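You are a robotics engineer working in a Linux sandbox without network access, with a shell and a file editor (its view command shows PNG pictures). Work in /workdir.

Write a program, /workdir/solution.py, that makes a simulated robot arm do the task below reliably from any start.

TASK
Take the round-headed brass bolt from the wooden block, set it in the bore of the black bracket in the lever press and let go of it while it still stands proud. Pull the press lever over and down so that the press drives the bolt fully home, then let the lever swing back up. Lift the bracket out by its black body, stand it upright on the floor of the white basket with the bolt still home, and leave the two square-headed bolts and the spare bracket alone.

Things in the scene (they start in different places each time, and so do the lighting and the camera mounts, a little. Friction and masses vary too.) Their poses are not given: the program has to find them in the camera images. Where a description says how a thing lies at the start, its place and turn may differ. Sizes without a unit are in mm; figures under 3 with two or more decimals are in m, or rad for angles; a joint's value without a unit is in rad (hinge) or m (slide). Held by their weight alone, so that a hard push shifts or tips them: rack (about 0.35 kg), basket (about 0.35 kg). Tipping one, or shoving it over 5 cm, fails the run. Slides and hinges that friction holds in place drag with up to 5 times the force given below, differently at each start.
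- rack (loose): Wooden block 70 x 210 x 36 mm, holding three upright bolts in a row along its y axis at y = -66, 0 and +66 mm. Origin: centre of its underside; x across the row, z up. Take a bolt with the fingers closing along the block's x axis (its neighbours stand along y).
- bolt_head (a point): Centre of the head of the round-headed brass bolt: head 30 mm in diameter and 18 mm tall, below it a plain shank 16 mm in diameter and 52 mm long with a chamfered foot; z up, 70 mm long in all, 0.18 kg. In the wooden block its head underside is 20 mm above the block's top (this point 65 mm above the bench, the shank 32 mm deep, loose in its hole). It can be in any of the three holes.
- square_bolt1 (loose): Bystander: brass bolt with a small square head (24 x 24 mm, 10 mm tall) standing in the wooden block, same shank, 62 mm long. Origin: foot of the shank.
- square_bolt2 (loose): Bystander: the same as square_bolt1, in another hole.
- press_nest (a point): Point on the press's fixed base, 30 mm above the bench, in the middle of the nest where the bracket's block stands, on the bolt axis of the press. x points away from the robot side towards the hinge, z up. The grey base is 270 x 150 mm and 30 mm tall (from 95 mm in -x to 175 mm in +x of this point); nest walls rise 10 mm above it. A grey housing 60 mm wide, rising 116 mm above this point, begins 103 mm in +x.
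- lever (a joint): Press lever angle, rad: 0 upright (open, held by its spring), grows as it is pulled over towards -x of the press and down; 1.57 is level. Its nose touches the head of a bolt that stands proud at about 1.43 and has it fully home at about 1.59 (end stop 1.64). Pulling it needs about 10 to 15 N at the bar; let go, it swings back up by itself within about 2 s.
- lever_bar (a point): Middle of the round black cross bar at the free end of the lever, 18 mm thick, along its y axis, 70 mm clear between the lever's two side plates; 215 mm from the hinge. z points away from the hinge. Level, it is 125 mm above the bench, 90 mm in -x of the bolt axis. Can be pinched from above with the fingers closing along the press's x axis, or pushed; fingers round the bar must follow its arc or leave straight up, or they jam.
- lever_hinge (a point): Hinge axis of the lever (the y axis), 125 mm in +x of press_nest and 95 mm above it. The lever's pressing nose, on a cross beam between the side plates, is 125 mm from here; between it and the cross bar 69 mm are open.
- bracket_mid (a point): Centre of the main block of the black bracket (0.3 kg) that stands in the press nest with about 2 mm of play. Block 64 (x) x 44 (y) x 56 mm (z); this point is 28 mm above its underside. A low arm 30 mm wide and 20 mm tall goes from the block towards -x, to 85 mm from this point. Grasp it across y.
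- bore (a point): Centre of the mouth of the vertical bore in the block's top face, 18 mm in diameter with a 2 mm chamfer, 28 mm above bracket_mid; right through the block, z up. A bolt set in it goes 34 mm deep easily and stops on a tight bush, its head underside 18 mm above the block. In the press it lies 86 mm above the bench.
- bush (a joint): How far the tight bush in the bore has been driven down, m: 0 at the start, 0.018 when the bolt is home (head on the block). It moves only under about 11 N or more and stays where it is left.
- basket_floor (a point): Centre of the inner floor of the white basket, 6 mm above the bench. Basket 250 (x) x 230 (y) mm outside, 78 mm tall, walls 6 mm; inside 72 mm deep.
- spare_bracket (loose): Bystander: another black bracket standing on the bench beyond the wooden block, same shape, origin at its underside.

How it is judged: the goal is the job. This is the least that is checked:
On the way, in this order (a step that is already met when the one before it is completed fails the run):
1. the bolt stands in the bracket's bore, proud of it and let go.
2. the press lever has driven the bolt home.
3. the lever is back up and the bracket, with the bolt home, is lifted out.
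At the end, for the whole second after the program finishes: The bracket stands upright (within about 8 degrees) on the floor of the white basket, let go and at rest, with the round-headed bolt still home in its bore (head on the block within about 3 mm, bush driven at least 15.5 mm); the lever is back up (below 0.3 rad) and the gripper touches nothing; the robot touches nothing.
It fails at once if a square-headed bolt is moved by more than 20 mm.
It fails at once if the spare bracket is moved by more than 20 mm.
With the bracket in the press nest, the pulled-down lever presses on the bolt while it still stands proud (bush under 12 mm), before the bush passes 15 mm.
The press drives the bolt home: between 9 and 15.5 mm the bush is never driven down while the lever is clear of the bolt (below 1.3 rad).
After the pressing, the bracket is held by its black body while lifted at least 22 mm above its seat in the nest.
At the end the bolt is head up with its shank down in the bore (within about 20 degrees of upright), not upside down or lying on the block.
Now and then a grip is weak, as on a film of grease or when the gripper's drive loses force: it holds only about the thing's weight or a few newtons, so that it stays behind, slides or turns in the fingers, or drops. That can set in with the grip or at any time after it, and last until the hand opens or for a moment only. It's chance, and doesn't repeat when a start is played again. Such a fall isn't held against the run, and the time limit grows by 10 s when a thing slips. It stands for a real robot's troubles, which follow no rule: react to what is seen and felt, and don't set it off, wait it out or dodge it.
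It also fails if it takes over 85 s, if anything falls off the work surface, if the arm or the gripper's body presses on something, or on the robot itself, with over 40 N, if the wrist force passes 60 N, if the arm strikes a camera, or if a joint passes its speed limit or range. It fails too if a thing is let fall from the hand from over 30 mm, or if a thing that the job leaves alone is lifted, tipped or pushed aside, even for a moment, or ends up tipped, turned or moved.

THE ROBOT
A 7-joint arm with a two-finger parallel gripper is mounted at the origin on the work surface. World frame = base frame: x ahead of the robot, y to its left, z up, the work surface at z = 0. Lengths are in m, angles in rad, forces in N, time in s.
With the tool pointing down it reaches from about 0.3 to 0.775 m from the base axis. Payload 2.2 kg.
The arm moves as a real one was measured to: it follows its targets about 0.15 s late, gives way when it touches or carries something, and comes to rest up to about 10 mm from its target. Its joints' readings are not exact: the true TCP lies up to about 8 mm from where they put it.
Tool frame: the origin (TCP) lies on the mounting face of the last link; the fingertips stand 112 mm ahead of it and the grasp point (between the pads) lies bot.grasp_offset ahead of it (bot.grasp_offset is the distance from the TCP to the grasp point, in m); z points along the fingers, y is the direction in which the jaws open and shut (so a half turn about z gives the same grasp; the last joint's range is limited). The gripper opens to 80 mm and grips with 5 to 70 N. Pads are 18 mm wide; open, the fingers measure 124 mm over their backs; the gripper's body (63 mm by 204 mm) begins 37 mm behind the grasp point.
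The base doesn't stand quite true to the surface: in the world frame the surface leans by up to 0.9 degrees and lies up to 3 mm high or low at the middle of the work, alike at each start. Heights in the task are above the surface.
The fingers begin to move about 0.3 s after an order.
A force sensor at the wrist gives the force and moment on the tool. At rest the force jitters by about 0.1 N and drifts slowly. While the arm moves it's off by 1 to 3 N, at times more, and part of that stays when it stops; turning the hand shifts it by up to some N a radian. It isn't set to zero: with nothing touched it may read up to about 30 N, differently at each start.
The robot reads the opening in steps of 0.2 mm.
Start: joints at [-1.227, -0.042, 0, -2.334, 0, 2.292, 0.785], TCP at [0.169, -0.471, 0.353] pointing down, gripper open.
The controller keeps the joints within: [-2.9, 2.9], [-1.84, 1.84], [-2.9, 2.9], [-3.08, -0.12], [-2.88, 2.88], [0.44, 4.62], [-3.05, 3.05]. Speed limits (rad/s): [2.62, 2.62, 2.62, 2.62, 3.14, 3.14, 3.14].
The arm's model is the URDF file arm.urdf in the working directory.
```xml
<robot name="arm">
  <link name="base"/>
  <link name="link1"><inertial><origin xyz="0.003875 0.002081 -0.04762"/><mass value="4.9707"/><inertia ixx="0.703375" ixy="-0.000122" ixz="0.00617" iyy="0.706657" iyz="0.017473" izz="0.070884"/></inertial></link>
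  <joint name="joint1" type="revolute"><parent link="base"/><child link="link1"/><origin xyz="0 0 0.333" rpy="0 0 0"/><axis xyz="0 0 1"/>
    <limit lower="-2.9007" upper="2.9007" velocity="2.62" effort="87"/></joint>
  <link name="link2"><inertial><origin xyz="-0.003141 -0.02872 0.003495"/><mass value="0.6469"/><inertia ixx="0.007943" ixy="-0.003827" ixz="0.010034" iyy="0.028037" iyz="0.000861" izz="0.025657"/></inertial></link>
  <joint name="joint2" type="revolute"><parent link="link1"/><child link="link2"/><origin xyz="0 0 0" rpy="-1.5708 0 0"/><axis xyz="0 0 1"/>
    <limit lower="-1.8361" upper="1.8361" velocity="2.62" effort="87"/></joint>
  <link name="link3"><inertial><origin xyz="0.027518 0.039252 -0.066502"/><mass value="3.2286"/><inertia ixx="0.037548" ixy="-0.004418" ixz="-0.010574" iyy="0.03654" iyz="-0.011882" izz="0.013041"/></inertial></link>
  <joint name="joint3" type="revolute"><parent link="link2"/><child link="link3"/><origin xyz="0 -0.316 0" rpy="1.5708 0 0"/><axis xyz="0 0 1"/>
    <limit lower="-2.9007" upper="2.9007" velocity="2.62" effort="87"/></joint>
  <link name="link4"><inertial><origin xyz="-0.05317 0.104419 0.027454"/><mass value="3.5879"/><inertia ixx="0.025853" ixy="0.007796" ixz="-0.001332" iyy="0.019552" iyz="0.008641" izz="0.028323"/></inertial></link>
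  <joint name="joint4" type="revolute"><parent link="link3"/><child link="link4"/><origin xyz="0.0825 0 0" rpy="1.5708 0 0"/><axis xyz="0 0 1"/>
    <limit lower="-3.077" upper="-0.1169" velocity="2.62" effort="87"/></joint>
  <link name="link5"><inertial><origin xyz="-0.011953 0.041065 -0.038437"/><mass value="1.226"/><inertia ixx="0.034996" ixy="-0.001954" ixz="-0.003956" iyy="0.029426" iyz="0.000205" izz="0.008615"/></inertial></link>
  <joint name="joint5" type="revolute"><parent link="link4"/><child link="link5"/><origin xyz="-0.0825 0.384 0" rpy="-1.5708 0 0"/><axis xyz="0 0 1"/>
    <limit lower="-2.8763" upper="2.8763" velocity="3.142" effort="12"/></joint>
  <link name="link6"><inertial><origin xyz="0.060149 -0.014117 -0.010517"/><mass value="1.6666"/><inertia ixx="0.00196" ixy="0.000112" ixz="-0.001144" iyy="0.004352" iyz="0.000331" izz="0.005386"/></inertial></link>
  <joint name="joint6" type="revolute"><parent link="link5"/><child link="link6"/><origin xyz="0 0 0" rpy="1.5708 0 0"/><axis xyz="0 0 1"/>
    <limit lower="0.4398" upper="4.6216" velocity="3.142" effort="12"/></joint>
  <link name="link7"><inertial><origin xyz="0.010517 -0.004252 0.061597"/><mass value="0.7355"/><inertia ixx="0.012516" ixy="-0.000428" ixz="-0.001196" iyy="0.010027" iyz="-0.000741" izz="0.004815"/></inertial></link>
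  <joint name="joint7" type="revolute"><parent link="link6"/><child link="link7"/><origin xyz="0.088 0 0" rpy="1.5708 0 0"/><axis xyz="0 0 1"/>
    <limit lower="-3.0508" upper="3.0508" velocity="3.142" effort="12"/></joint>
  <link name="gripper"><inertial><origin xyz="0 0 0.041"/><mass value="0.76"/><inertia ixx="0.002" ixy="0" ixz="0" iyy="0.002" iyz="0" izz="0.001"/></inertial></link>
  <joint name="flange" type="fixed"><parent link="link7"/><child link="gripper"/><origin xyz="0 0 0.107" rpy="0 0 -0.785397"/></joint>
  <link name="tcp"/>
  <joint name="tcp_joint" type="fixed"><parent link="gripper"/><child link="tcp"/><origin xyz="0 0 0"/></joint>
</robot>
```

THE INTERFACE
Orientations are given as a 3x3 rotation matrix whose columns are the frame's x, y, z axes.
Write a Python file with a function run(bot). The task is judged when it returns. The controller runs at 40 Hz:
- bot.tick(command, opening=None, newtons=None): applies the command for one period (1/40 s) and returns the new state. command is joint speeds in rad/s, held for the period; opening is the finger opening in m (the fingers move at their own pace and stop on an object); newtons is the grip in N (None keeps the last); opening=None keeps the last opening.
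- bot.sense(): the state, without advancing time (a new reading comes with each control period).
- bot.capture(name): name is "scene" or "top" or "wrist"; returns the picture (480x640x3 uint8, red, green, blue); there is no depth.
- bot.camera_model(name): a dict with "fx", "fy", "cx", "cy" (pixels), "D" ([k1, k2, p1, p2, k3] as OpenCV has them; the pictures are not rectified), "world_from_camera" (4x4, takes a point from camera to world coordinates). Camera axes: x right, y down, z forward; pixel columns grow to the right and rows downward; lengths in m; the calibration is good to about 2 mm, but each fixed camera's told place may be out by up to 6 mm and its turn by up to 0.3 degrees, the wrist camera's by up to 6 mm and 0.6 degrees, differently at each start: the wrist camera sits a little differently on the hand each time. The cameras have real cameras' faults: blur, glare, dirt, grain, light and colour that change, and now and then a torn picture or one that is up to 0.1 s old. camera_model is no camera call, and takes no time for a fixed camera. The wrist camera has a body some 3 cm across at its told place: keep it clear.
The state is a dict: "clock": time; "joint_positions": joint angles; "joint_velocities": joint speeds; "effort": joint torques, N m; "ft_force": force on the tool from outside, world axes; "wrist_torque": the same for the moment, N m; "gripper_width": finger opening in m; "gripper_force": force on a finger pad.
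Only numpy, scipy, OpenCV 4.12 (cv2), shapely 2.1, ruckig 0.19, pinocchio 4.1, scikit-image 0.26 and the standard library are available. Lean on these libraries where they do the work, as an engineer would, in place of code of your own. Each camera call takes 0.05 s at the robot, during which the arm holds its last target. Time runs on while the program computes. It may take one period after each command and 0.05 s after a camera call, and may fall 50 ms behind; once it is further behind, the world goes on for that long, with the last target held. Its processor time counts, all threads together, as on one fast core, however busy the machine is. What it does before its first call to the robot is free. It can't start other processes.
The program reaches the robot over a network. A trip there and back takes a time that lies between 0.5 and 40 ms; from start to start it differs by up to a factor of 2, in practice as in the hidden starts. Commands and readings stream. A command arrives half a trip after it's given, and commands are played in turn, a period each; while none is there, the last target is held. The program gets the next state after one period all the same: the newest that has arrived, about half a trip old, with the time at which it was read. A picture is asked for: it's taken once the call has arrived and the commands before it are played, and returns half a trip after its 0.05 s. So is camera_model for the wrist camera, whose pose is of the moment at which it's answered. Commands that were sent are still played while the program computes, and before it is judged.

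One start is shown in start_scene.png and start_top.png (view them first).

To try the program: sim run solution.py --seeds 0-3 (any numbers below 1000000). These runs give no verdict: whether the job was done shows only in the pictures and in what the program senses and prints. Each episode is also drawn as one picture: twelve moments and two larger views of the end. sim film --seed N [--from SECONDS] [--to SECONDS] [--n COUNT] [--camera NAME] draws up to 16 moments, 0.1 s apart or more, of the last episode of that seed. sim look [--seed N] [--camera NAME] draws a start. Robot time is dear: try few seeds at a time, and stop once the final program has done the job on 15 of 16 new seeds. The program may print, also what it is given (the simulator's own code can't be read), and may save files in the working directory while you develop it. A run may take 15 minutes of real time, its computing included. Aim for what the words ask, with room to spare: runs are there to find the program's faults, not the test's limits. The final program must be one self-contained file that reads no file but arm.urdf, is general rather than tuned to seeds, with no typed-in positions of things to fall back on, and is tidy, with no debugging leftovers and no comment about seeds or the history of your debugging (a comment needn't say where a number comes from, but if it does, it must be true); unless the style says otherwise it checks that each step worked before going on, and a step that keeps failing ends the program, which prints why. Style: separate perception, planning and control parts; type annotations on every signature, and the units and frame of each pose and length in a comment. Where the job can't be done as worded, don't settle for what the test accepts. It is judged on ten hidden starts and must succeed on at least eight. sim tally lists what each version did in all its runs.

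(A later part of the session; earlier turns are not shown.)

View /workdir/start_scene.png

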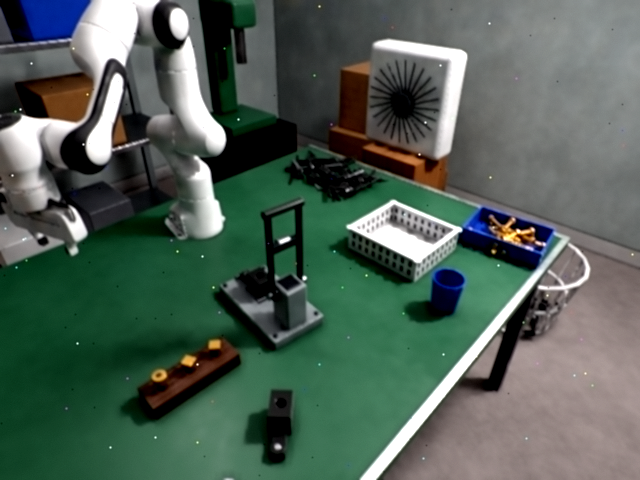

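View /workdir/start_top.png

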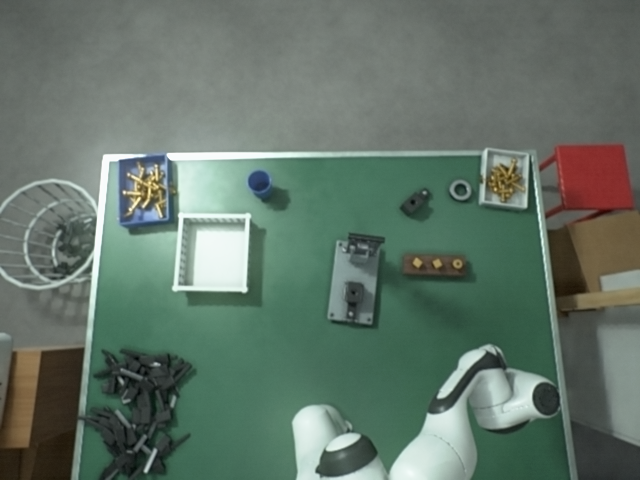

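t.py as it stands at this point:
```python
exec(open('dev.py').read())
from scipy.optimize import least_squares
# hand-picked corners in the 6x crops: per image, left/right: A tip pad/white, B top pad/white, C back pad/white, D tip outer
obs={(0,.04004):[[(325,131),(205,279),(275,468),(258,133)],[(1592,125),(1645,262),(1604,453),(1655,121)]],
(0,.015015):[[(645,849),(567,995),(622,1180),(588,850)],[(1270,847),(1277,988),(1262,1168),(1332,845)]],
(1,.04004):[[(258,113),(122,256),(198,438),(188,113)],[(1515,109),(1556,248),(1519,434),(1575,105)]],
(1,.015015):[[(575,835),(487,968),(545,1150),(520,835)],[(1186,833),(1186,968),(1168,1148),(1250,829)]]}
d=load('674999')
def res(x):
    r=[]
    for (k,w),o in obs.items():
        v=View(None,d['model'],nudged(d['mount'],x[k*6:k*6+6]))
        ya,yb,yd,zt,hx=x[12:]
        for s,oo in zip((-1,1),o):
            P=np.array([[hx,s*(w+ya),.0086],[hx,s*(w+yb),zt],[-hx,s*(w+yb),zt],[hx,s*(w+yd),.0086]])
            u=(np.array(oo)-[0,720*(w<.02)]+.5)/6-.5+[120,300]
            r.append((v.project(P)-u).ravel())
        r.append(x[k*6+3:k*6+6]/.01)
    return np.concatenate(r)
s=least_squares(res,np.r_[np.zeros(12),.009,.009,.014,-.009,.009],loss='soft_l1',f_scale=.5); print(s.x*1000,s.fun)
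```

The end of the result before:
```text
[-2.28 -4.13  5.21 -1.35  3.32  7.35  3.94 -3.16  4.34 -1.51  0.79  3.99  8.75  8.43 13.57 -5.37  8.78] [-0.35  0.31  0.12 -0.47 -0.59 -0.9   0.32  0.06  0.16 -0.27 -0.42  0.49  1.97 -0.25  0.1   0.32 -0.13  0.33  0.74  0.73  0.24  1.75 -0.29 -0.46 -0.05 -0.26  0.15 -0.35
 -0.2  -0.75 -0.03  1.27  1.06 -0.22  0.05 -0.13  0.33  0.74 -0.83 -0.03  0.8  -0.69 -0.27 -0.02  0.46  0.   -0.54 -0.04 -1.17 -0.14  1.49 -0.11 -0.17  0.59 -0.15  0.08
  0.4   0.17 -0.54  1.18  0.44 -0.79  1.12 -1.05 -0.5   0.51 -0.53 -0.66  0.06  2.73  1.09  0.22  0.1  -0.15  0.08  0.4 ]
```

```bash
cd /workdir; mkdir -p wr; for s in $(seq 0 39); do p=$(sim look --seed $s --camera wrist | awk '{print $2}'); mv $p wr/$s.png; done
cat > t.py <<'E'
exec(open('dev.py').read())
d=load('674999')
def fingers(w,hx=.00875,zt=-.0094,ze=.0046,yb=.0085,yd=.0136):
    out=[]
    for s in (-1,1):
        P=lambda x,y,z:(x,s*(w/2+y),z)
        out+=[line(P(hx,.0015,ze),P(hx,yd-.001,ze),3),line(P(hx,yb,ze-.001),P(hx,yb,zt+.001),3),line(P(hx,yd,ze-.001),P(hx,yd,zt+.002),2),
          line(P(hx-.001,yb,zt),P(-hx+.001,yb,zt),3),line(P(-hx,.0015,zt),P(-hx,yb-.001,zt),2)]
    return np.concatenate(out)
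ims=[];R=[]
for i in range(40):
    v=View(prep(cv2.imread(f'wr/{i}.png')[...,::-1]),d['model'],d['mount']); t=time.time()
    F=fingers(.0802); f=fit_edges(v,F,np.eye(4),[.008,.008,.008,.002,.002,.006])
    R.append(np.r_[f.pose[:3,3]*1000,np.degrees(pin.log3(f.pose[:3,:3]))]); print(i,R[-1],round(f.support,2),round(time.time()-t,3))
    ims.append(np.hstack([draw(v,[apply(f.pose,F)],r,3) for r in ((130,300,220,400),(335,300,425,400))]))
print(np.mean(R,0),np.std(R,0)); tile(ims[:24],4)
E
python t.py
```

View /workdir/m.png

```text
0 [-1.35  2.29 -2.84  0.03 -0.   -0.26] 0.57 0.027
1 [-0.85 -3.7  -1.51  0.03 -0.   -0.2 ] 0.72 0.025
2 [-3.1   0.59  0.4  -0.02 -0.    0.15] 0.52 0.024
3 [ 2.12  0.49 -2.96  0.02 -0.   -0.1 ] 0.64 0.025
4 [ 1.94  0.29  4.3   0.03  0.   -0.24] 0.6 0.025
5 [ 5.51  1.5   2.51 -0.01 -0.    0.12] 0.6 0.025
6 [ 1.73  2.01 -4.54  0.02 -0.   -0.13] 0.61 0.025
7 [ 1.31 -1.5  -1.69  0.01 -0.   -0.09] 0.67 0.025
8 [ 0.36 -2.02 -1.48 -0.02 -0.    0.16] 0.63 0.025
9 [ 1.35  2.29 -1.74 -0.    0.    0.01] 0.53 0.026
10 [-2.47 -3.39  2.04  0.03 -0.   -0.2 ] 0.65 0.024
11 [-3.62  1.56  1.47 -0.02 -0.    0.21] 0.56 0.024
12 [ 3.84 -0.18 -4.04  0.01 -0.   -0.06] 0.66 0.025
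13 [ 1.38  2.94 -2.72 -0.01  0.    0.05] 0.6 0.025
14 [-1.24  1.53 -1.62  0.01 -0.   -0.07] 0.68 0.025
15 [ 3.03 -5.05 -4.16  0.01 -0.   -0.  ] 0.72 0.025
16 [-1.35 -0.95 -3.7  -0.02 -0.    0.17] 0.68 0.024
17 [ 5.24 -1.29 -3.36 -0.02 -0.    0.14] 0.5 0.025
18 [-1.41  1.04 -4.61 -0.02  0.    0.16] 0.59 0.023
19 [-0.05 -2.85 -0.66 -0.02 -0.    0.26] 0.7 0.024
20 [ 2.05  0.57 -2.78  0.01 -0.   -0.05] 0.68 0.025
21 [ 3.16  0.12 -1.42  0.   -0.    0.03] 0.7 0.025
22 [-1.34  0.89  1.52  0.02  0.   -0.15] 0.67 0.025
23 [ 0.47  0.59 -4.99 -0.03 -0.    0.25] 0.58 0.025
24 [ 5.44 -4.17  1.93  0.02 -0.   -0.17] 0.63 0.025
25 [-1.25 -3.34 -1.46  0.03 -0.   -0.21] 0.67 0.025
26 [-2.38 -0.84 -2.63  0.   -0.    0.03] 0.67 0.025
27 [ 0.8   3.23  2.32 -0.01 -0.    0.09] 0.65 0.024
28 [ 3.11 -2.57  2.42 -0.01  0.    0.08] 0.58 0.025
29 [-1.75  0.78 -3.49  0.04  0.   -0.32] 0.6 0.025
30 [-2.32  0.46  1.42  0.03  0.   -0.22] 0.64 0.025
31 [ 4.37  4.   -0.1  -0.03 -0.    0.26] 0.6 0.025
32 [ 2.38 -0.68 -2.64 -0.01  0.    0.08] 0.56 0.025
33 [ 6.72  0.44  1.06 -0.01 -0.    0.18] 0.72 0.025
34 [-2.28 -2.42 -1.34 -0.01  0.    0.1 ] 0.72 0.024
35 [-2.82  1.57  3.08  0.03 -0.   -0.25] 0.66 0.025
36 [ 1.33  2.52  2.4   0.01 -0.   -0.05] 0.67 0.024
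37 [-0.88 -1.47  3.64 -0.    0.    0.02] 0.59 0.024
38 [-1.12  1.2  -2.35 -0.02 -0.    0.18] 0.56 0.025
39 [ 3.58  2.82 -0.26  0.01  0.   -0.06] 0.68 0.024
[ 0.74 -0.02 -0.86  0.   -0.   -0.  ] [2.67 2.19 2.54 0.02 0.   0.16]
```

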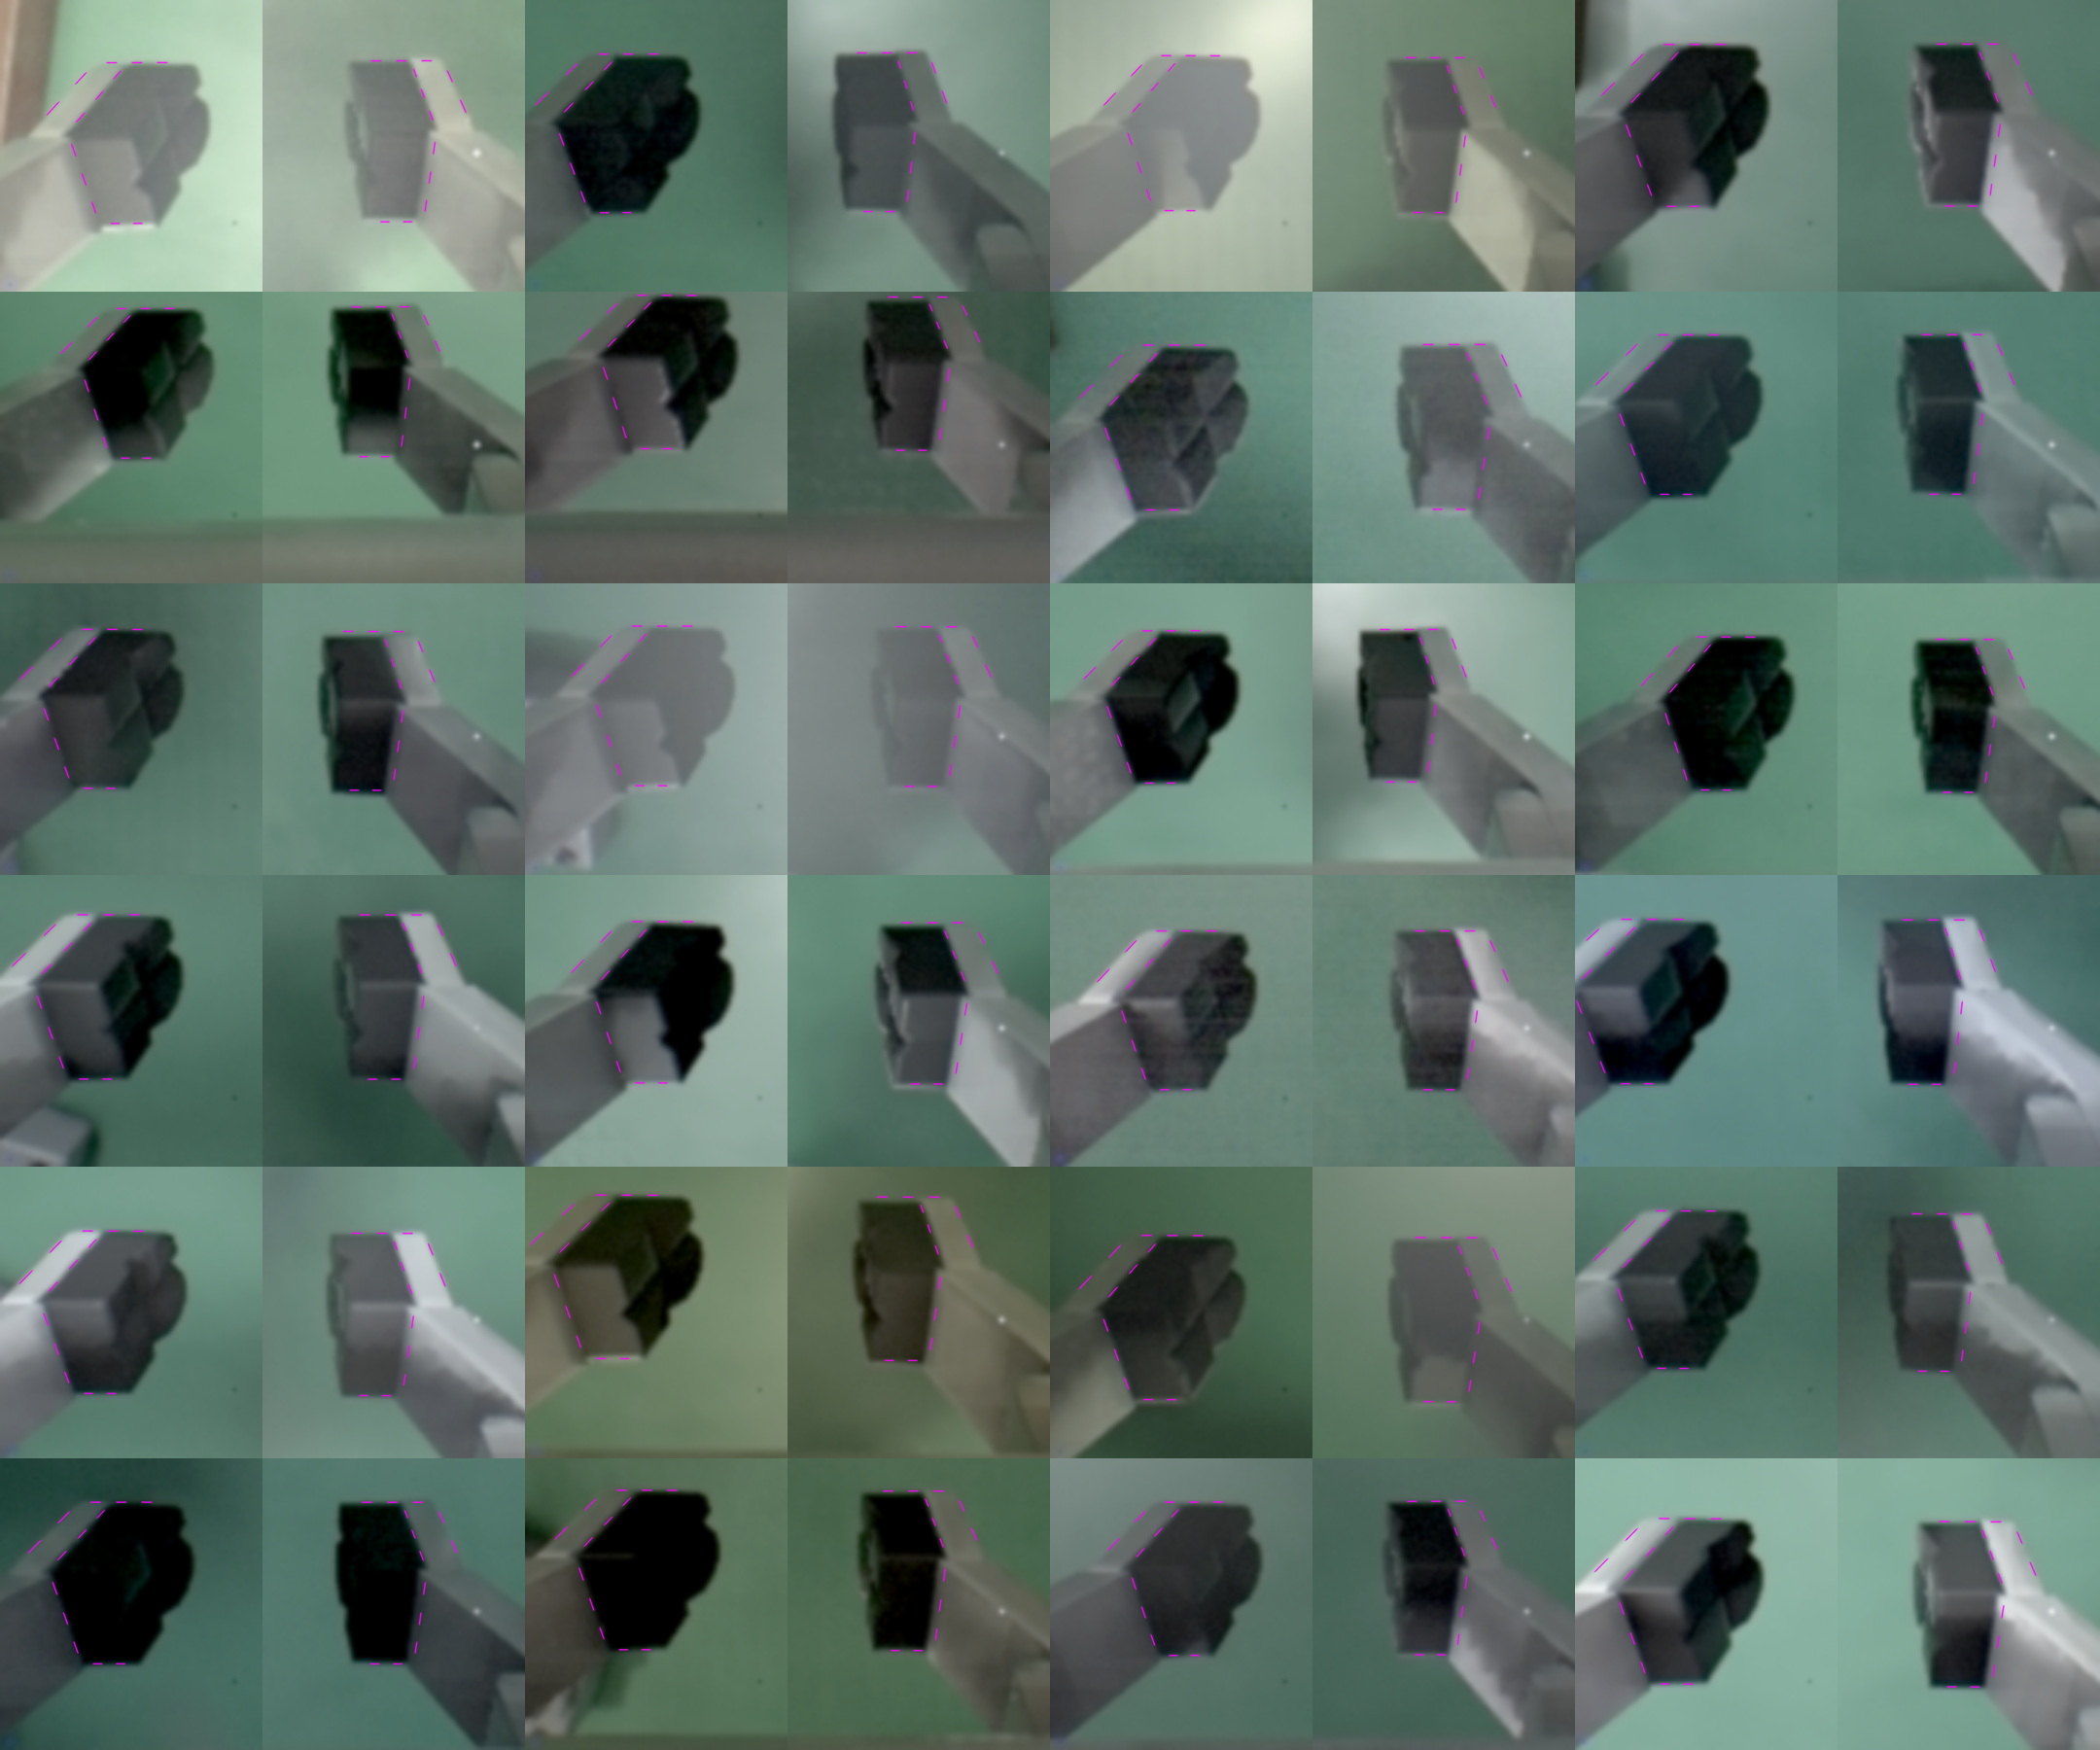

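```bash
cd /workdir; cat > t.py <<'E'
exec(open('dev.py').read())
from scipy.optimize import least_squares
d=load('674999'); d2=load('607105')
def fingers(w,g):
    hx=.00875
    zt,ze,y1,y2,y3,y4,y5,y6,hb,yi=g
    out=[]
    for s in (-1,1):
        P=lambda x,y,z:(x,s*(w/2+y),z)
        out+=[line(P(hx,.0015,ze),P(hx,.012,ze),3),line(P(hx,y1,.004),P(hx,y2,-.008),3),line(P(hx,y3,.004),P(hx,y4,-.007),2),
          line(P(.0075,y5,zt),P(-.0075,y6,zt),3),line(P(-hb,.0015,zt),P(-hb,.007,zt),2)]
    return np.concatenate(out)
V=[(View(prep(cv2.imread(f'wr/{i}.png')[...,::-1]),d['model'],d['mount']),.0801,i) for i in range(40)]
for k,dd in enumerate((d,d2)):
    V+=[(View(prep(dd['w'][j][1]),d['model'],d['mount']),dd['w'][j][2]['gripper_width'],k) for j in (3,5,6,7)]
g=np.array([-9.4,4.6,8.5,8.5,13.6,13.6,8.5,8.5,8.75,0])/1000
for it in range(3):
    obs=[];sup=[];X0=np.zeros((40,6))
    for v,w,k in V:
        F=fingers(w,g); f=fit_edges(v,F,np.eye(4),[.008,.008,.008,.002,.002,.006]); sup.append(f.support)
        px=v.project(apply(f.pose,F)); o,n,c=edge_profiles(v,px,2,.25); pk=c.argmax(1); m=o[pk]
        obs.append((px[:,2]+n*m[:,None],n,np.tanh(c.max(1)/.1)*(abs(m)<2))); X0[k,:3]=f.pose[:3,3]
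    def res(x):
        r=[]; X=x[10:].reshape(40,6)
        for (v,w,k),(u,n,wt) in zip(V,obs):
            r.append(((v.project(apply(nudged(np.eye(4),X[k]),fingers(w,x[:10])[:,2]))-u)*n).sum(1)*wt)
        return np.r_[np.concatenate(r),X[:,3:5].ravel()/.001,X[:,5]/.01,(x[0]+.0094)/.00001,(x[8]-.00875)/.0001,x[9],X[:,:3].mean(0)/.0001]
    s=least_squares(res,np.r_[g,X0.ravel()],loss='soft_l1',f_scale=.4,x_scale=.001,max_nfev=8); g=s.x[:10]; print(g*1000,np.mean(sup),np.min(sup),s.x[10:].reshape(40,6).mean(0)*1000)
for v,w,k in V[:2]+V[40:]:
    f=fit_edges(v,fingers(w,g),np.eye(4),[.008,.008,.008,.002,.002,.006]); print(k,w,f.pose[:3,3]*1000,f.support)
E
python t.py
```

```text
[-9.4   4.76  9.01  9.18 13.96 14.14  8.42  8.43  8.64  0.  ] 0.6359161543994415 0.4946776088002508 [ 0.18 -0.26 -0.53  0.02 -0.   -1.  ]
[-9.4   5.29  9.2   9.37 14.18 14.33  8.11  8.02  8.09  0.  ] 0.7347522481912506 0.6260561337979239 [-0.05 -0.35 -0.79  0.   -0.   -1.14]
[-9.4   5.39  9.16  9.32 14.12 14.28  7.96  7.89  7.94  0.  ] 0.798851052671425 0.7125853756680219 [ 0.01 -0.31 -0.97  0.03 -0.   -0.5 ]
0 0.0801 [-2.25  2.04 -2.74] 0.733759089557995
1 0.0801 [-1.61 -4.1  -1.64] 0.7214954581712879
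0 0.03003 [-2.88  1.92 -2.12] 0.726759322474176
0 0.08008 [-2.49  2.   -2.54] 0.7764411416474246
0 0.08008 [-2.47  2.01 -2.56] 0.8101907950086393
0 0.08008 [-2.48  2.   -2.57] 0.7915479583791506
1 0.03003 [-2.41 -4.44 -0.7 ] 0.8044835711122017
1 0.08008 [-1.92 -4.11 -1.45] 0.8125364298767195
1 0.08008 [-1.85 -4.12 -1.45] 0.766514195379614
1 0.08008 [-1.9  -4.12 -1.44] 0.8127769797312817
```

```bash
cd /workdir; cat > t.py <<'E'
exec(open('dev.py').read())
def fingers(w):
    out=[]
    for s in (-1,1):
        P=lambda x,y,z:(x/1000,s*(w/2+y/1000),z/1000)
        out+=[line(P(8.75,1.5,5.4),P(8.75,12,5.4),3),line(P(8.75,9.2,4),P(8.75,9.3,-8),3),line(P(8.75,14.1,4),P(8.75,14.3,-7),2),
          line(P(7.5,7.9,-9.4),P(-7.5,7.9,-9.4),3),line(P(-7.95,1.5,-9.4),P(-7.95,7,-9.4),2)]
    return np.concatenate(out)
ims=[]
def show(n,f): print(n,f.pose[:3,3]*1000,np.degrees(pin.rpy.matrixToRpy(f.pose[:3,:3])),round(f.support,2))
for n,rk,pr in (('674999',(.4174,-.1993,0,-.052),(.536,.0786,.03,-.209)),('607105',(.5536,-.2746,0,-.052),(.5803,.0208,.03,.209))):
    d=load(n); v=View(prep(d['w'][6][1]),d['model'],d['mount']); f=fit_edges(v,fingers(.08),np.eye(4),[.008,.008,.008,.002,.002,.006]); mount=np.linalg.inv(f.pose)@d['mount']
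    def V(i): return View(prep(d['w'][i][1]),d['model'],KIN.pose(d['w'][i][2]['joint_positions'])@mount)
    for i in (0,1,2):
        v=V(i); O=rectangle(-.035,.035,.105,.036,.015); f=fit_edges(v,O,pose_at(*rk),[.02,.02,.01,.015,.015,.08]); show('rack',f)
        pts=[apply(f.pose,O)]
        H=np.concatenate([circle(.015,.009),circle(.0055,.009,8)])
        for y in (-.066,0,.066):
            g=fit_edges(v,H,f.pose@pose_at(0,y,.065),[.003,.003,.003,.02,.02,0]); print('   ',y,(np.linalg.inv(f.pose)@g.pose)[:3,3]*1000,g.pose[:3,3]*1000,round(g.support,2)); pts.append(apply(g.pose,H))
        if i==1: ims.append(draw(v,pts,S=3))
    for i in (6,7,8,9):
        v=V(i); O=rectangle(-.095,.175,.075,0,.02); O=O[~((O[:,2,0]>.17)&(abs(O[:,2,1])<.055))]; f=fit_edges(v,O,pose_at(*pr)@pose_at(-.04),[.02,.02,.01,.02,.02,.08]); show('press',f)
        B=np.concatenate([rectangle(-.032,.032,.022,.056,.011),circle(.011,.056,12)])
        g=fit_edges(v,B,f.pose,[.004,.004,.002,.003,.003,.04]); show('  br',Fit(np.linalg.inv(f.pose)@g.pose,g.support)); print('      bore',apply(g.pose,[0,0,.056])*1000)
        if i==8: ims.append(draw(v,[apply(f.pose,O),apply(g.pose,B)],S=3))
        if i==9: ims.append(draw(v,[apply(g.pose,B)],S=6))
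tile(ims,3)
E
python t.py
```

View /workdir/m.png

```text
rack [ 419.1  -206.05    8.16] [-0.09 -0.07 -2.51] 0.59
    -0.066 [ -0.92 -64.01  64.35] [ 415.3  -269.85   72.6 ] 0.12
    0 [-1.01 -1.01 63.86] [ 417.98 -206.91   72.02] 0.13
    0.066 [-0.18 67.66 64.09] [ 421.81 -138.35   72.14] 0.77
rack [ 419.22 -204.13    9.05] [-1.02 -0.26 -2.4 ] 0.82
    -0.066 [  2.73 -65.6   66.27] [ 418.95 -268.59   76.48] 0.19
    0 [ 2.6  -3.87 64.28] [ 421.41 -206.95   73.4 ] 0.18
    0.066 [-0.33 66.94 63.85] [ 421.46 -136.1    71.69] 0.71
rack [ 419.07 -203.59    8.84] [-0.77 -0.45 -2.31] 0.84
    -0.066 [  2.82 -65.3   67.13] [ 418.76 -268.02   76.86] 0.24
    0 [-2.5  -0.22 65.5 ] [ 416.08 -202.81   74.32] 0.11
    0.066 [-0.17 67.5  63.83] [ 421.16 -135.27   71.75] 0.64
press [502.72  78.56  32.65] [ 0.2  -0.67 -9.82] 0.87
  br [1.16 1.47 0.99] [-0.01 -0.    0.07] 0.53
      bore [503.42  79.73  89.65]
press [501.82  80.76  32.48] [-0.38 -0.36 -9.82] 0.81
  br [0.78 0.69 1.55] [-0.   -0.01  0.44] 0.46
      bore [502.41  81.76  90.03]
press [501.3   81.72  32.43] [-0.63 -0.49 -9.77] 0.78
  br [1.03 0.49 2.1 ] [-0.01 -0.01  0.62] 0.44
      bore [502.02  82.75  90.53]
press [500.62  82.81  33.02] [-0.48 -0.75 -9.58] 0.76
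  br [0.53 0.87 2.99] [-0.01 -0.    0.72] 0.51
      bore [500.61  84.21  92.  ]
rack [ 563.14 -290.7     9.22] [-0.56 -0.2  -3.4 ] 0.65
    -0.066 [  0.48 -63.2   63.35] [ 559.69 -353.18   73.19] 0.14
    0 [-0.03  1.83 62.95] [ 563.04 -288.24   72.16] 0.58
    0.066 [-0.16 64.85 63.74] [ 566.64 -225.32   72.32] 0.25
rack [ 562.95 -289.04    9.3 ] [-0.93 -0.29 -3.44] 0.71
    -0.066 [  2.2  -63.29  68.09] [ 561.06 -351.22   78.42] 0.14
    0 [ 0.6   2.49 61.2 ] [ 563.45 -285.59   70.45] 0.64
    0.066 [ 2.71 63.02 64.08] [ 569.18 -225.26   72.37] 0.15
rack [ 562.95 -288.53    9.  ] [-0.72 -0.13 -3.35] 0.69
    -0.066 [  0.8  -63.33  63.79] [ 559.93 -350.98   73.58] 0.16
    0 [ 0.6   3.02 61.95] [ 563.62 -284.77   70.9 ] 0.68
    0.066 [ 1.68 62.86 62.39] [ 568.2  -225.08   70.59] 0.18
press [552.75  -4.38  32.81] [-0.04 -0.61 11.8 ] 0.83
  br [1.17 0.63 0.73] [-0.01  0.    0.16] 0.58
      bore [553.17  -3.61  89.54]
press [551.67  -2.73  33.54] [-0.02 -0.59 11.86] 0.82
  br [0.58 0.93 1.68] [-0.01 -0.    0.17] 0.57
      bore [551.46  -1.8   91.22]
press [551.17  -1.96  33.92] [-0.05 -0.72 11.9 ] 0.79
  br [0.96 0.9  1.54] [-0.01  0.01  0.28] 0.52
      bore [551.21  -0.97  91.46]
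press [550.6   -1.2   34.75] [-0.11 -0.69 11.95] 0.68
  br [0.03 0.85 1.23] [-0.02  0.02  0.12] 0.42
      bore [549.77  -0.38  91.98]
```

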